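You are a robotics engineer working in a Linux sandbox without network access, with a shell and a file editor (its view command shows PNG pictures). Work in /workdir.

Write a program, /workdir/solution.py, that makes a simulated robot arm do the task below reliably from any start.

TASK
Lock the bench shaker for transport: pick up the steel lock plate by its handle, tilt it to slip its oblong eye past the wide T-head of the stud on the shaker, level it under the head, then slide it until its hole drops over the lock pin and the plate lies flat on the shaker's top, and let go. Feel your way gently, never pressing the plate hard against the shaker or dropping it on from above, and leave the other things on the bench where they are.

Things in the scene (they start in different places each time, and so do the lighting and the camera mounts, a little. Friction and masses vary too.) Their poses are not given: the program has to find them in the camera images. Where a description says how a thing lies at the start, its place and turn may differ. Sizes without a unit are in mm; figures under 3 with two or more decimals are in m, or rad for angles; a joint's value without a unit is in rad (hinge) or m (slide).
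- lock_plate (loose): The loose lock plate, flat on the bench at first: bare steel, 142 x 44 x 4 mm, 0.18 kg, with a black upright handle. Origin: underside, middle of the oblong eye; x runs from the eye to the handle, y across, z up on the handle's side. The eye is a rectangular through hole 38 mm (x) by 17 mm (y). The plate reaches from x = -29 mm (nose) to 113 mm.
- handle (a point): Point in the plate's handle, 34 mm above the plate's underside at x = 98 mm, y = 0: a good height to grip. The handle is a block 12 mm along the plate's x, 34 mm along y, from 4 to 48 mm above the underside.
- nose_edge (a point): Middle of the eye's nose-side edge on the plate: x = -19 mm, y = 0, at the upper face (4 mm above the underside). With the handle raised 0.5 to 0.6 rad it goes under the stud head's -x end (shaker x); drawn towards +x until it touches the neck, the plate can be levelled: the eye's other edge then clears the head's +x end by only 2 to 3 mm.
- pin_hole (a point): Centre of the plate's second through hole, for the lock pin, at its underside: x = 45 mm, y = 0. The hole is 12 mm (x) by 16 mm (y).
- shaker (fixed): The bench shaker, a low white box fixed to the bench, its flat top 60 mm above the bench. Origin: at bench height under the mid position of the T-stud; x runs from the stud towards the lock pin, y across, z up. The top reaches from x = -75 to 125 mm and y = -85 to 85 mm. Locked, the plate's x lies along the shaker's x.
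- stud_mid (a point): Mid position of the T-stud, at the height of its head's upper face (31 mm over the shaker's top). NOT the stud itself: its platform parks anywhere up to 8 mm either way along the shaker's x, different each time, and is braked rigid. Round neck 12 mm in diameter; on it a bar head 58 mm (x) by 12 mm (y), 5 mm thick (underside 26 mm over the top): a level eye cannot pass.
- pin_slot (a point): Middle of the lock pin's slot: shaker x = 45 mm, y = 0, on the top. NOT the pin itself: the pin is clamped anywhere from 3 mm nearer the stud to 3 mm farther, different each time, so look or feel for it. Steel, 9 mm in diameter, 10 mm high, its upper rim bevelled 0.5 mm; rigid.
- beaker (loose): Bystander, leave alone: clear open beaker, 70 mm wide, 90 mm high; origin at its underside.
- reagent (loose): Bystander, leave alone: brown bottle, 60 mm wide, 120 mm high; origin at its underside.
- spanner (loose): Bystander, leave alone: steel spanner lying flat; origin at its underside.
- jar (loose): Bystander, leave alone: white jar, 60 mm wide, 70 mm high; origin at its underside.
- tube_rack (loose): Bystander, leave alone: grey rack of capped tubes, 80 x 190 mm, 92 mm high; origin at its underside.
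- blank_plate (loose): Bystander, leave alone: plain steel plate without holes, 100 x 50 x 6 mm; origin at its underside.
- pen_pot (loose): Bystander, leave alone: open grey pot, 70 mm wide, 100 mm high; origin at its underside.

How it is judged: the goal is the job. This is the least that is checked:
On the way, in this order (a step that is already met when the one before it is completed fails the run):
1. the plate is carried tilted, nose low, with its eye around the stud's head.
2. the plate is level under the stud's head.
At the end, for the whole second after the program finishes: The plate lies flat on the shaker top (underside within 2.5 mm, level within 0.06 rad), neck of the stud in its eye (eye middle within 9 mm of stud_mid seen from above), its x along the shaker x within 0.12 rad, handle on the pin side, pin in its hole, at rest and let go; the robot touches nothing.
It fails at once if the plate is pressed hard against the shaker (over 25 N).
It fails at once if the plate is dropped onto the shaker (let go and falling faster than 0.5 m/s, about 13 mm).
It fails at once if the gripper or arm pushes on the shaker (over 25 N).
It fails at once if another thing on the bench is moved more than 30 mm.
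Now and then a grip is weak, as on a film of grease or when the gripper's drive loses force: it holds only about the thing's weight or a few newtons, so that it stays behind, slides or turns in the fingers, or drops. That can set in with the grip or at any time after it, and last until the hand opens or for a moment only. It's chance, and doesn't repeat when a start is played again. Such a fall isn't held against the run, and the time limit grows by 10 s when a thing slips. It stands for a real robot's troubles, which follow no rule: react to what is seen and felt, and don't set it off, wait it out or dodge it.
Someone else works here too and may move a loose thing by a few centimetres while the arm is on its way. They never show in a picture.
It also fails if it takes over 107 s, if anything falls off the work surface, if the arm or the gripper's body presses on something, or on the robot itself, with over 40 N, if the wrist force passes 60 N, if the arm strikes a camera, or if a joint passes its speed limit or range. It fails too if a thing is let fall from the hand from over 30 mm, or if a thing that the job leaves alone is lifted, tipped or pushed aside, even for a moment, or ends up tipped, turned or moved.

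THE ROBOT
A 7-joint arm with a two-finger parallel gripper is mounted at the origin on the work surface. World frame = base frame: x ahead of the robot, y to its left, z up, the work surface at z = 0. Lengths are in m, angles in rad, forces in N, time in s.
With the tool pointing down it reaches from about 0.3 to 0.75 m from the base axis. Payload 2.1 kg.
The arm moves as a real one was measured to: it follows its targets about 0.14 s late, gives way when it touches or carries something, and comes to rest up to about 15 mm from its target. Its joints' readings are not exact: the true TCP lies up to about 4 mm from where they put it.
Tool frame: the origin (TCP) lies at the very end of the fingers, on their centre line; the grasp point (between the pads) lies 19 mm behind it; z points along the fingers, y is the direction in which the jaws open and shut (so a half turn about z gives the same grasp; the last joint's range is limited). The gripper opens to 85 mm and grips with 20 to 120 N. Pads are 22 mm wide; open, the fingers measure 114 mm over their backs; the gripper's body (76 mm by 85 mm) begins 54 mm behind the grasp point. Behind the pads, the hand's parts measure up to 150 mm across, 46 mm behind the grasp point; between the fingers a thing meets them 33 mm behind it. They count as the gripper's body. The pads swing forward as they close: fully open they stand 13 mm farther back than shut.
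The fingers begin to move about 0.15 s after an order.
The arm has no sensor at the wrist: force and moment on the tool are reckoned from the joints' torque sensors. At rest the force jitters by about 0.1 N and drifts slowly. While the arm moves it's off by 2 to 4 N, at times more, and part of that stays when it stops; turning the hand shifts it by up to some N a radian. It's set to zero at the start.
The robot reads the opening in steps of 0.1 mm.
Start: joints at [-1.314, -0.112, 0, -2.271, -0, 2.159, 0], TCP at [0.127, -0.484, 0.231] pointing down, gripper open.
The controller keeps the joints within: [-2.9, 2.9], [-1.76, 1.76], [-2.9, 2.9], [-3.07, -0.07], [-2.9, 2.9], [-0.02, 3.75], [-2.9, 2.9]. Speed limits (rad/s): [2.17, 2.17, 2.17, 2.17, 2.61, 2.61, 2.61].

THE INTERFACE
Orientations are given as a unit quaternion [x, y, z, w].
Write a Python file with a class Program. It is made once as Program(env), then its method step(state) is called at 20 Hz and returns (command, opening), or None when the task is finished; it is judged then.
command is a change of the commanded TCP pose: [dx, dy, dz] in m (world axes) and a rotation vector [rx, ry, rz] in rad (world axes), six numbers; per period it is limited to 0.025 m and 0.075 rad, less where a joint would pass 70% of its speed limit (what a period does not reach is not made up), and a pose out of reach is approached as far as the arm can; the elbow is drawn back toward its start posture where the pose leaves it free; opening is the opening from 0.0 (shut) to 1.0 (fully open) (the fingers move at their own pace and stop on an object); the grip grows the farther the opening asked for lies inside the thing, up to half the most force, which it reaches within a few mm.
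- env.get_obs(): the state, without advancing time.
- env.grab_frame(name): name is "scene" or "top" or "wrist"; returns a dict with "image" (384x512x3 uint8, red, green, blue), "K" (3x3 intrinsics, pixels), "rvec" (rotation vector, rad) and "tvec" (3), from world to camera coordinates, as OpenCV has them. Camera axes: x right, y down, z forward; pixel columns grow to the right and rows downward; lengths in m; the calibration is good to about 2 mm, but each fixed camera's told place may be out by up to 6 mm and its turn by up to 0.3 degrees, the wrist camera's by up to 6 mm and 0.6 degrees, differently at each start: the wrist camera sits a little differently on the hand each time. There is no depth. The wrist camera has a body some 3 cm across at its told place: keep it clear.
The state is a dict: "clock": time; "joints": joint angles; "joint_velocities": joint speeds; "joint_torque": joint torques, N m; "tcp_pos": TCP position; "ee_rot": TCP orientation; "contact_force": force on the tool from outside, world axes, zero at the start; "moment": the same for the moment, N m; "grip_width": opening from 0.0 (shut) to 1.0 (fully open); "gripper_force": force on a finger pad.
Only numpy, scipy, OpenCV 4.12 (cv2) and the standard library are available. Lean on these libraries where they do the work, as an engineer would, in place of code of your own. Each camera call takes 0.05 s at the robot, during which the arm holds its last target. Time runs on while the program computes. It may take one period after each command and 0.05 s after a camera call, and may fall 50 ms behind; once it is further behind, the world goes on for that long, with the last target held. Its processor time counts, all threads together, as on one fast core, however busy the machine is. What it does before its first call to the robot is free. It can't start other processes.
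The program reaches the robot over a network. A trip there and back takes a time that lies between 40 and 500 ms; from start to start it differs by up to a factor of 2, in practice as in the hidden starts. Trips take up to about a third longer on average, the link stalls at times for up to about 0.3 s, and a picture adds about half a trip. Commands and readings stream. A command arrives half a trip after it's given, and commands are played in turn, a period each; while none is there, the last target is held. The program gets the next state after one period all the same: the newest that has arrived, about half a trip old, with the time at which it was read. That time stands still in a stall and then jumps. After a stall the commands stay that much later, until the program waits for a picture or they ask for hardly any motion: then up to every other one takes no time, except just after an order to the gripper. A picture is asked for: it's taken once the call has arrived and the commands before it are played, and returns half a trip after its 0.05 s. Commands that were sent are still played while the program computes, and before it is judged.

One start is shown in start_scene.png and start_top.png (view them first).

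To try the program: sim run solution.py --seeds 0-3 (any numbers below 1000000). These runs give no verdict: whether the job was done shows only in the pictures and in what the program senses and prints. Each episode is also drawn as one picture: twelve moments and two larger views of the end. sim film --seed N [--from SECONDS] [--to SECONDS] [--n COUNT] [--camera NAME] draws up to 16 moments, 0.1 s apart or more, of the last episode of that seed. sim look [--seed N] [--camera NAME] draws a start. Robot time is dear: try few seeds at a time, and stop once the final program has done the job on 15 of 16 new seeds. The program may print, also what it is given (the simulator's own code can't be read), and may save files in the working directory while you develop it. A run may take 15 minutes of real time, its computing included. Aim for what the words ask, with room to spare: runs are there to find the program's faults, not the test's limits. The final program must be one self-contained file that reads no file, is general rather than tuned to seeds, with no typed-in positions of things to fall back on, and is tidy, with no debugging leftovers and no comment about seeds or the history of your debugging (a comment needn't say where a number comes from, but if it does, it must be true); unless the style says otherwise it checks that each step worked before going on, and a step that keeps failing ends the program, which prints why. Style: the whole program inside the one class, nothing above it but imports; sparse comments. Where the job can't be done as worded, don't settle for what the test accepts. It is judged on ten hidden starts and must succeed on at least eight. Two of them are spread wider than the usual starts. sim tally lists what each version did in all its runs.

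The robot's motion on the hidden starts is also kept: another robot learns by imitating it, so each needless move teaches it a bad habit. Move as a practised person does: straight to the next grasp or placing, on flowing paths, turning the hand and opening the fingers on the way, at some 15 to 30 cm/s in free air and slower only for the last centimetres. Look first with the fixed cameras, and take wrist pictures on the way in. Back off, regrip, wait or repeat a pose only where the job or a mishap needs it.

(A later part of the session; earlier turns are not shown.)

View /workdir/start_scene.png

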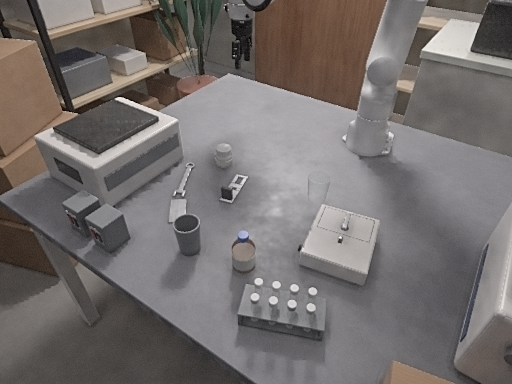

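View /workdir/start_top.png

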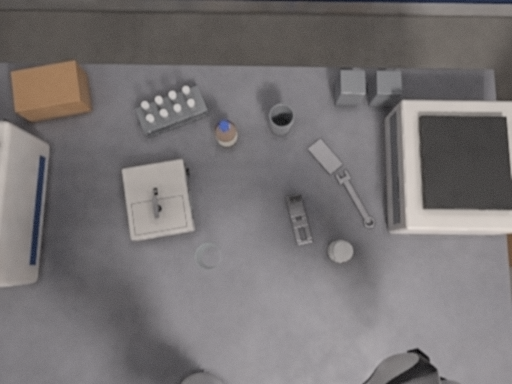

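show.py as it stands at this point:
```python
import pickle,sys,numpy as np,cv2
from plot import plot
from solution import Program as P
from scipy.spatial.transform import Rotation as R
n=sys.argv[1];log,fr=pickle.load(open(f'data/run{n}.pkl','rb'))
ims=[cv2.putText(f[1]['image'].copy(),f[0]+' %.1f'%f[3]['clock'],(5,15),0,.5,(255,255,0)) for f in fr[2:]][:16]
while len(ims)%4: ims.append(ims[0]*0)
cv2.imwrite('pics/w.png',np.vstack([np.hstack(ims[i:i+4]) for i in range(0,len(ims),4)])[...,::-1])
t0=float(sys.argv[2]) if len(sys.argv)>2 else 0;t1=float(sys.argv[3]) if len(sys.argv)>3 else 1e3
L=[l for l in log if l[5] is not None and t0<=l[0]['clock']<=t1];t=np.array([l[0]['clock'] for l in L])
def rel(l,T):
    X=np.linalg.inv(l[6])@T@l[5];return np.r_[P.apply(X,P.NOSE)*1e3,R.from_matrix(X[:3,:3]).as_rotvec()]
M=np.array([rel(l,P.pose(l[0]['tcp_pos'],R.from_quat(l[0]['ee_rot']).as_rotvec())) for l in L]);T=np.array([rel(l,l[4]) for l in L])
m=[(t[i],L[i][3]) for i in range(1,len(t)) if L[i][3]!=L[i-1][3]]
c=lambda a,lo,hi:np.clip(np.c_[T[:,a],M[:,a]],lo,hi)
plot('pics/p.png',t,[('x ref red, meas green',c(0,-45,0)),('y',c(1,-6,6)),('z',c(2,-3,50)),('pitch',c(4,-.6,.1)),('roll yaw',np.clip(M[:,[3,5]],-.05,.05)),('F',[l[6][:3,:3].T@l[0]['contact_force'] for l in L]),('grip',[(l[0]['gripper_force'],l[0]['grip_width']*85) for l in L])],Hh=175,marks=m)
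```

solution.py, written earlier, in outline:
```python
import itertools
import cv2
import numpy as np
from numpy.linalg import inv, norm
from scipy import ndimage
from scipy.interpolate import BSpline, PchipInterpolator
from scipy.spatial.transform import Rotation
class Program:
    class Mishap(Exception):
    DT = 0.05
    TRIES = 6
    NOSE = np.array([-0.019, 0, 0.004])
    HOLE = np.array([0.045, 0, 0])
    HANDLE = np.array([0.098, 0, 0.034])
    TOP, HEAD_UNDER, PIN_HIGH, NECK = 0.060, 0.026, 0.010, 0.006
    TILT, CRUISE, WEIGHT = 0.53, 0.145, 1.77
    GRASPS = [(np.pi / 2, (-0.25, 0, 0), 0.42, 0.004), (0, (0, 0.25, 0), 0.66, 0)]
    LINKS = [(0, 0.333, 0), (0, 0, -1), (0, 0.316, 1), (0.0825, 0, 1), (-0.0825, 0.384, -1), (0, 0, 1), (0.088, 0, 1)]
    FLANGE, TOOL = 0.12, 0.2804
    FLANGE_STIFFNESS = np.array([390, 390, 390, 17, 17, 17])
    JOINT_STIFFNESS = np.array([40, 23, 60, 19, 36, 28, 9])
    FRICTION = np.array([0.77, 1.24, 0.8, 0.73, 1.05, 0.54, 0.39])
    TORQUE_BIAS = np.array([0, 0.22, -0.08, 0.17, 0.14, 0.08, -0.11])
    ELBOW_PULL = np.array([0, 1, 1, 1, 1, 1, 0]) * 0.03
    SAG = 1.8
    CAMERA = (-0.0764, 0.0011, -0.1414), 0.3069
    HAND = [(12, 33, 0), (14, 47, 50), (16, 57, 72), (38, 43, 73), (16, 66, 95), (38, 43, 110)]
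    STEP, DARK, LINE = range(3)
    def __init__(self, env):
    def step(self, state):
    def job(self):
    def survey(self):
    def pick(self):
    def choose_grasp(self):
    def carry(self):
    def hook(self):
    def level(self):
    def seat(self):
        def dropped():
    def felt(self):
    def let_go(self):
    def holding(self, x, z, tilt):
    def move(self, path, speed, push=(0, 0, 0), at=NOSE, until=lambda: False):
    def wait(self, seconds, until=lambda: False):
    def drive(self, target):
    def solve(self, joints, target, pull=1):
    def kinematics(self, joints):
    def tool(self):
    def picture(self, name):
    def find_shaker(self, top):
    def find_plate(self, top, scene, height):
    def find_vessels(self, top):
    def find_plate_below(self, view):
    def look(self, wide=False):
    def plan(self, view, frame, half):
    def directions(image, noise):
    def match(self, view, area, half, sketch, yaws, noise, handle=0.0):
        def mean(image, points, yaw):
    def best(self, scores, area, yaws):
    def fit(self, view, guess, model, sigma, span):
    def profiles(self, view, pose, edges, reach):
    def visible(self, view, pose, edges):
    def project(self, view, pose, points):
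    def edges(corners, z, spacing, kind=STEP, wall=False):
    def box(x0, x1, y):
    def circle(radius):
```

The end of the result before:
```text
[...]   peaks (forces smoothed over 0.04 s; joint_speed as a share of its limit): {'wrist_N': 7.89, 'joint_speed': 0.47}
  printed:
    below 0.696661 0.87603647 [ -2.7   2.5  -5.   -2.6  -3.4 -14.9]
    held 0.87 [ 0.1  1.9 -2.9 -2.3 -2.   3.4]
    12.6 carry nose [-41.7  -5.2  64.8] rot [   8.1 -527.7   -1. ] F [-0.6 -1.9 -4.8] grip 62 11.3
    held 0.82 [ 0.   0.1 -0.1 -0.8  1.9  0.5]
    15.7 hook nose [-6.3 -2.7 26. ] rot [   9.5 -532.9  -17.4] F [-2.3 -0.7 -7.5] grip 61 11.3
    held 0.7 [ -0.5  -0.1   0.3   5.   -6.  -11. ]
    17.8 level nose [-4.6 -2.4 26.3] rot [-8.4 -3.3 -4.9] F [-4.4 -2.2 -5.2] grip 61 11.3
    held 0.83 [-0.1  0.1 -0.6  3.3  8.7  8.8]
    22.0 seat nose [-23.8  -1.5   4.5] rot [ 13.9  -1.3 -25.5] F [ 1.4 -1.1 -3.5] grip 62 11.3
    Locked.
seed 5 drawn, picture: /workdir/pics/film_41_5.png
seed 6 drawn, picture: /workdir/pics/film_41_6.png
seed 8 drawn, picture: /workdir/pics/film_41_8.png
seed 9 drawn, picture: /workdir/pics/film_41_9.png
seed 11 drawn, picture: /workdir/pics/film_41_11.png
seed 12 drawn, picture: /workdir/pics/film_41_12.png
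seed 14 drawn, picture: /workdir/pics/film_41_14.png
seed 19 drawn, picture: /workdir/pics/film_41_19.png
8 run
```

```bash
cd /workdir; python3 show.py 11 5; cp pics/p.png pics/p11.png; python3 show.py 12 5; cp pics/p.png pics/p12.png; python3 show.py 5 9; sim film --seed 11 --from 7.5 --to 11 --n 16
```

View /workdir/pics/w.png

View /workdir/pics/p.png

View /workdir/pics/p12.png

```text
picture: /workdir/pics/part_0_11.png
```

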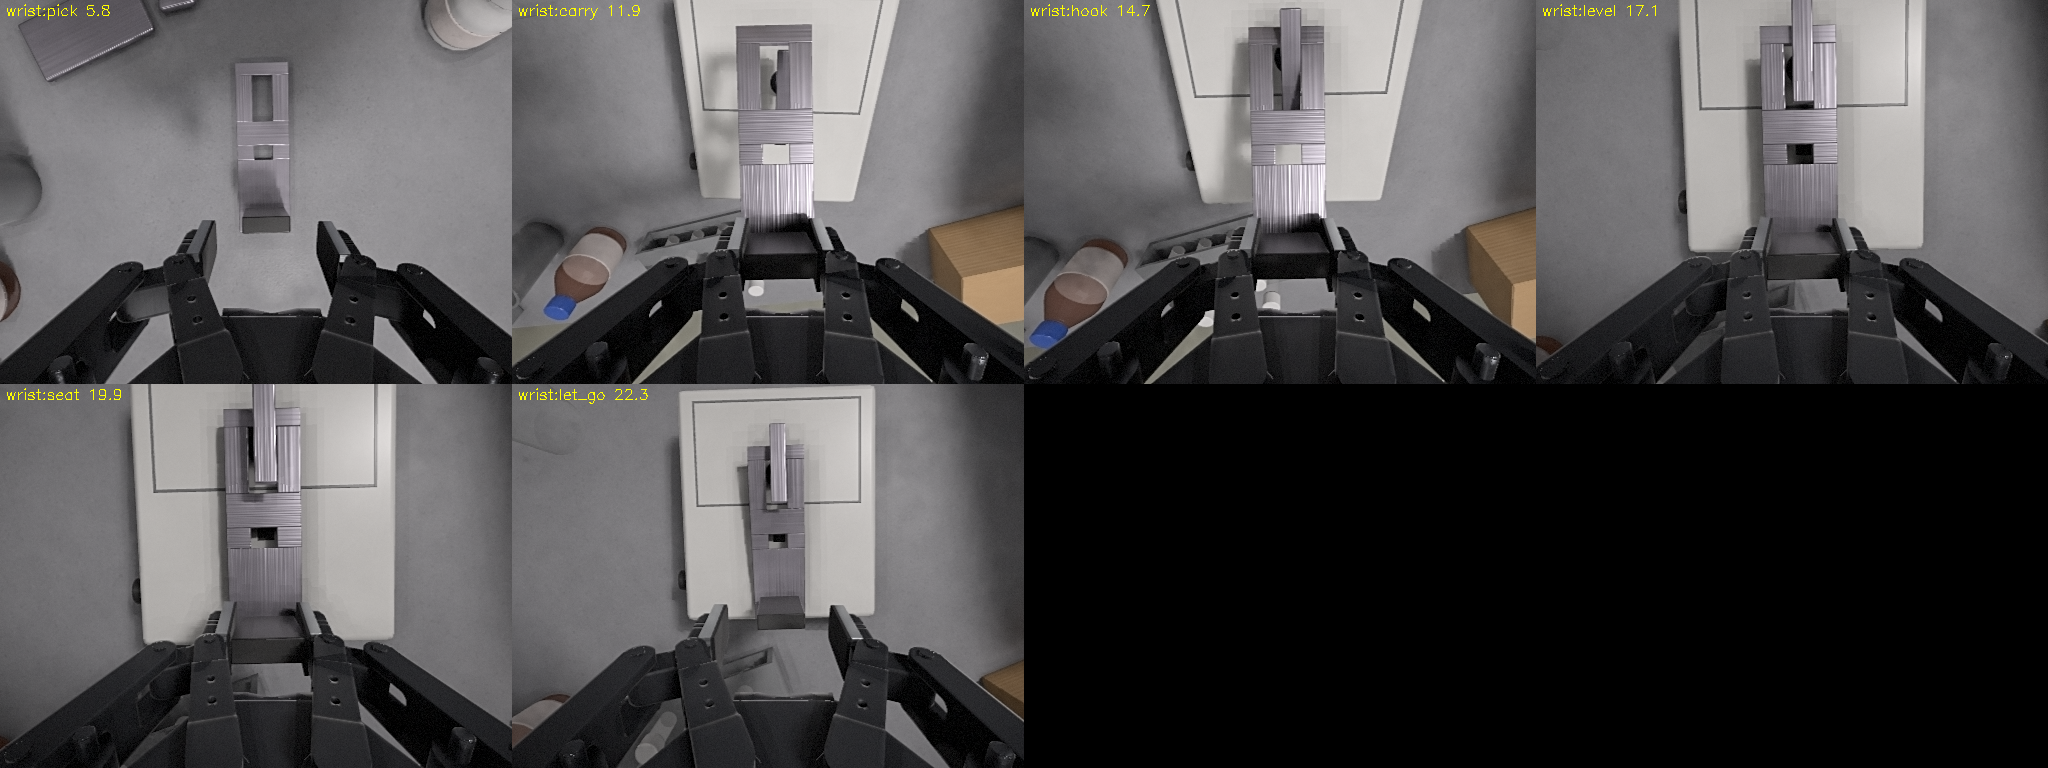

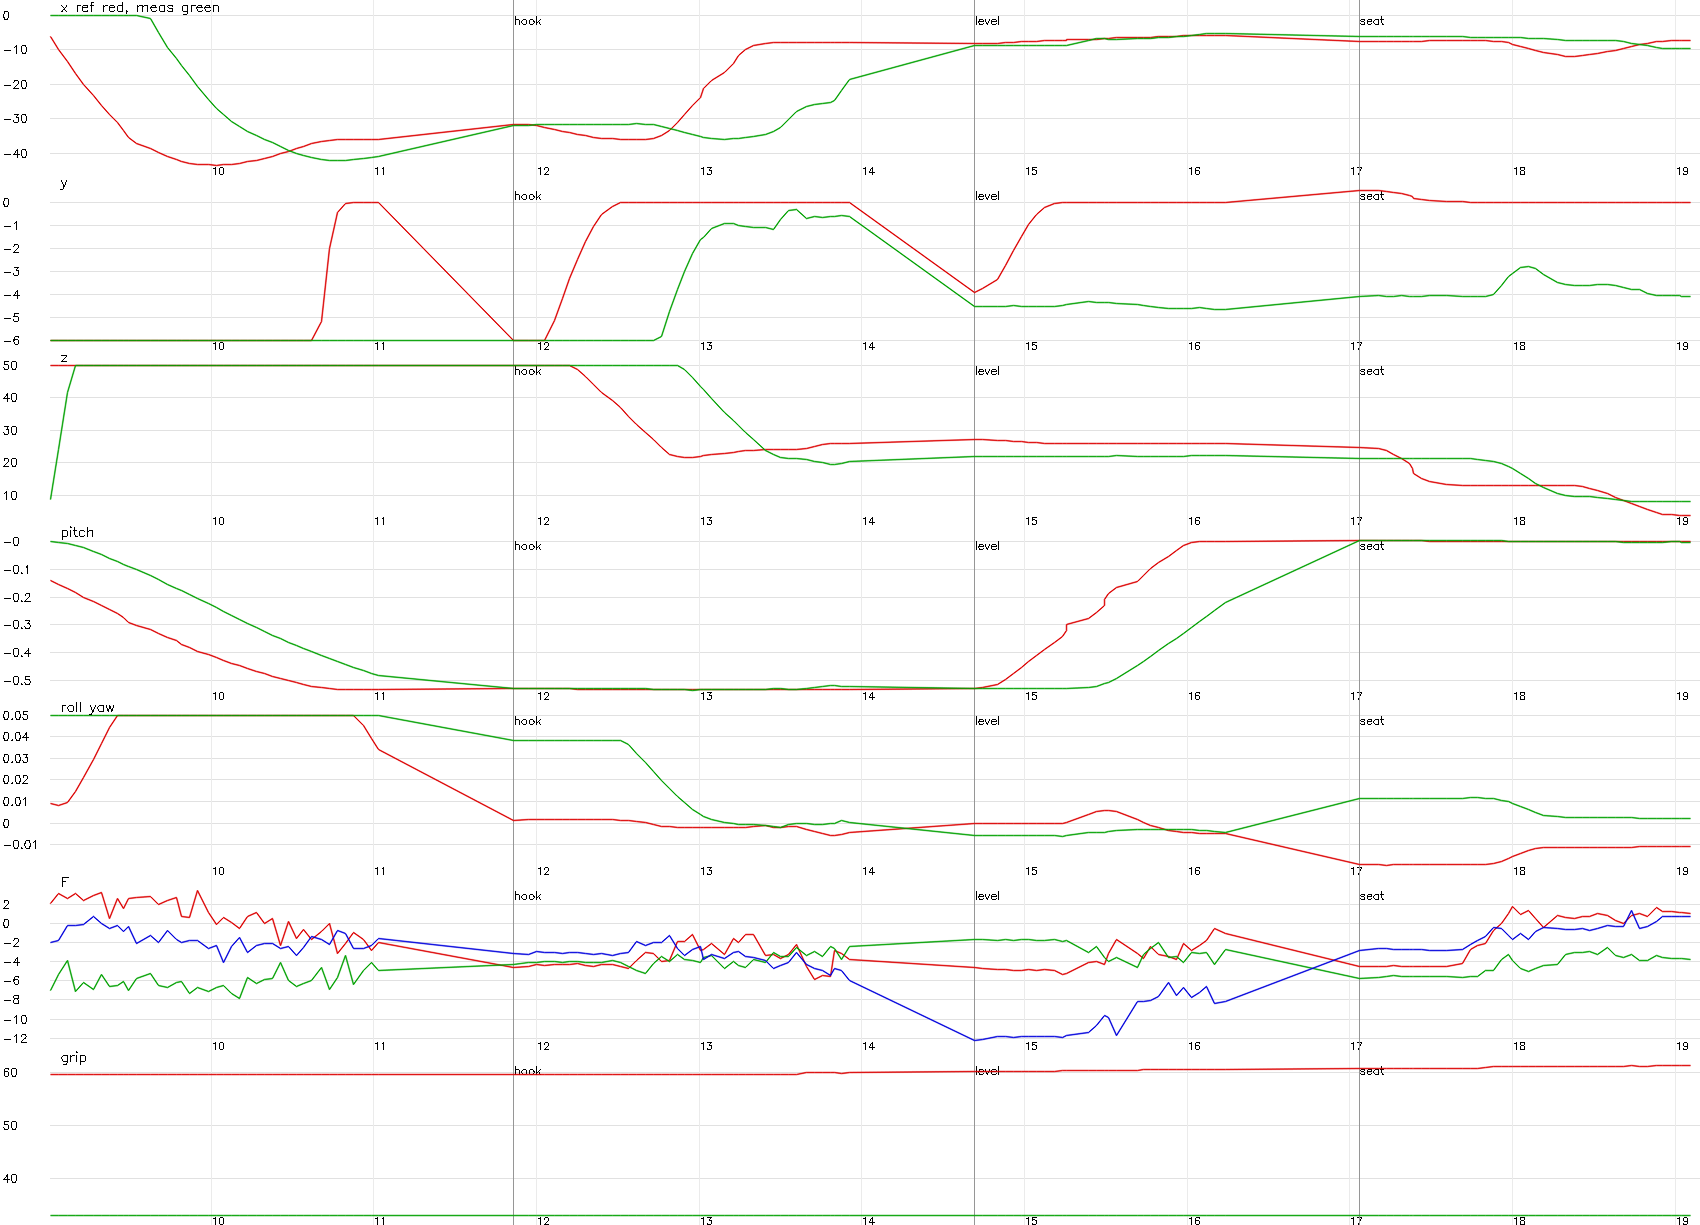

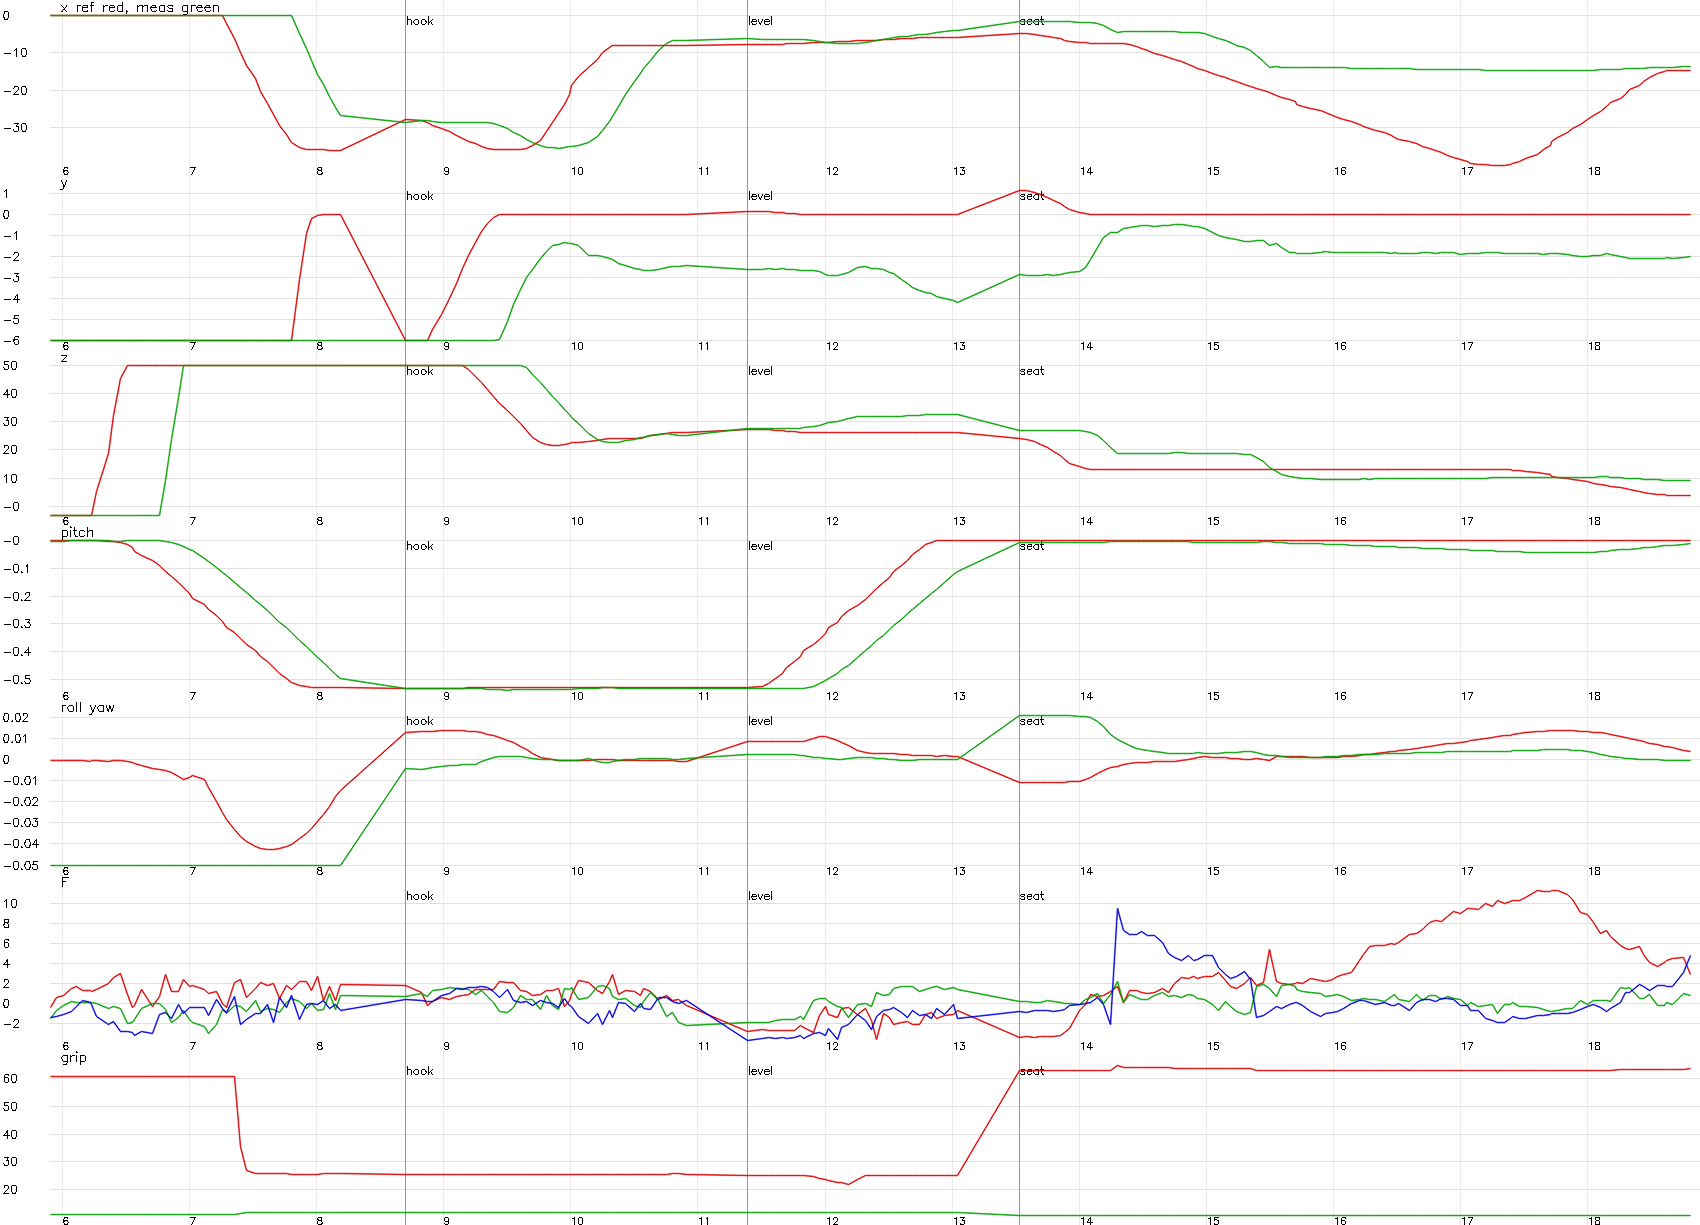

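View /workdir/pics/part_0_11.png

```bash
cd /workdir; cat > ov.py <<'E'
import pickle,sys,numpy as np,cv2
from solution import Program
from numpy.linalg import inv
class Env:
    def grab_frame(s,n): return s.f
    def get_obs(s): return s.st
def views(n):
    log,fr=pickle.load(open(f'data/run{n}.pkl','rb'));p=Program(Env())
    for name,f,i,st in fr[2:]:
        if i<len(log):
            p.env.f=f;p.env.st=st;yield p,name,p.picture('wrist'),log[i],log[i-1]
if __name__=='__main__':
  ims=[]
  for n in sys.argv[1:]:
    for p,name,v,l,l0 in views(n):
        if l[5] is None or 'pick' in name: continue
        if name[6:] not in('carry','level'): continue
        Z=4;im=cv2.resize(v['colour'].astype('u1'),None,fx=Z,fy=Z,interpolation=cv2.INTER_CUBIC)
        for T,m,c in ((v['tool']@l[5],p.plate_edges,(255,0,0)),(l[6],p.stud_edges,(0,255,0))):
            for u in p.project(v,T,p.visible(v,T,m)[:,:3]): cv2.circle(im,tuple(np.rint((u+.5)*Z-.5).astype(int)),1,c,-1)
        u=p.project(v,v['tool']@l[5],np.array([[.03,0,0]]))[0]*Z
        ims.append(cv2.getRectSubPix(im,(950,900),tuple(u)))
  cv2.imwrite('pics/c.png',np.vstack([np.hstack(ims[i:i+2]) for i in range(0,len(ims),2)])[...,::-1])
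E
python3 ov.py 5 14; python3 - <<'E'
import pickle
log,fr=pickle.load(open('data/run11.pkl','rb'))
print([(round(l[0]['clock'],2),round(l[0]['gripper_force']),round(l[0]['grip_width']*85,1),round(l[0]['tcp_pos'][2]*1e3)) for l in log if 6.5<l[0]['clock']<9.5])
E
```

View /workdir/pics/c.png

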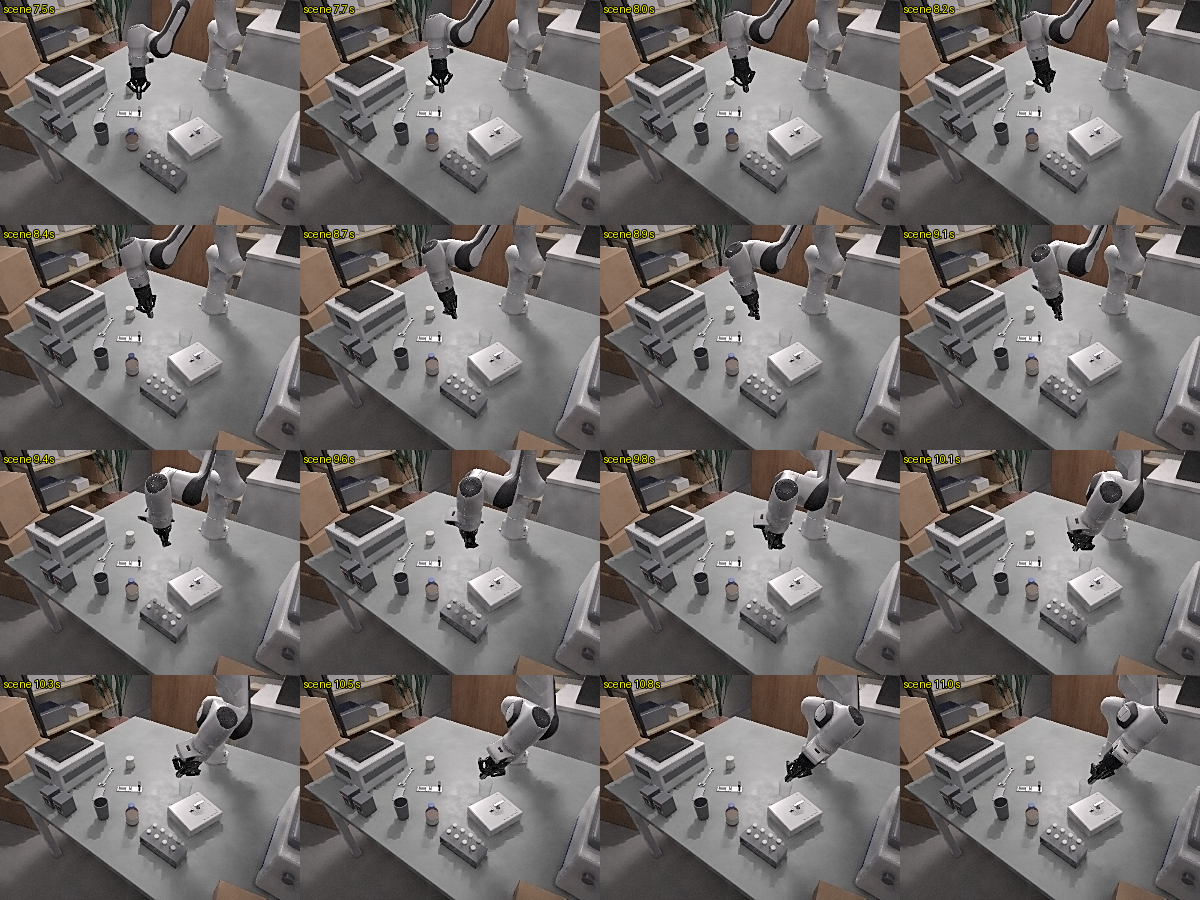

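```text
[(6.53, 60, 11.3, 8), (6.58, 60, 11.3, 8), (6.64, 25, 11.7, 8), (6.69, 7, 11.9, 8), (6.73, 6, 11.9, 8), (6.78, 6, 11.9, 8), (6.84, 6, 11.9, 8), (6.88, 6, 11.9, 8), (6.92, 6, 11.9, 9), (6.99, 6, 11.9, 11), (7.04, 6, 11.9, 13), (7.08, 5, 11.9, 14), (7.12, 5, 11.9, 19), (7.19, 3, 11.9, 27), (7.24, 4, 11.9, 36), (7.29, 5, 11.6, 46), (7.33, 0, 6.6, 57), (7.38, 0, 0.4, 71), (7.44, 0, 0.0, 89), (7.49, 0, 0.0, 104), (7.53, 0, 0.0, 117), (7.58, 0, 0.0, 132), (7.62, 0, 0.0, 141), (7.67, 0, 0.0, 152), (7.74, 0, 0.0, 163), (7.79, 0, 0.0, 167), (7.83, 0, 0.0, 169), (7.88, 0, 0.0, 172), (7.94, 0, 0.0, 174), (7.98, 0, 0.0, 175), (8.03, 0, 0.0, 176), (8.09, 0, 0.0, 178), (8.14, 0, 0.0, 179), (8.19, 0, 0.0, 181), (8.24, 0, 0.0, 182), (8.29, 0, 0.0, 184), (8.34, 0, 0.0, 185), (8.39, 0, 0.0, 187), (8.43, 0, 0.0, 188), (8.46, 0, 0.0, 189), (8.51, 0, 0.0, 190), (8.59, 0, 0.0, 193), (8.63, 0, 0.0, 194), (8.68, 0, 0.0, 195), (8.72, 0, 0.0, 196), (8.77, 0, 0.0, 197), (8.82, 0, 0.0, 199), (8.89, 0, 0.0, 200), (8.94, 0, 0.0, 201), (8.98, 0, 0.0, 202), (9.03, 0, 0.0, 203), (9.07, 0, 0.0, 204), (9.12, 0, 0.0, 205), (9.15, 0, 0.0, 206), (9.2, 0, 0.0, 207), (9.28, 0, 0.0, 209), (9.34, 0, 0.0, 210), (9.39, 0, 0.0, 211), (9.43, 0, 0.0, 212), (9.48, 0, 0.0, 212)]
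```

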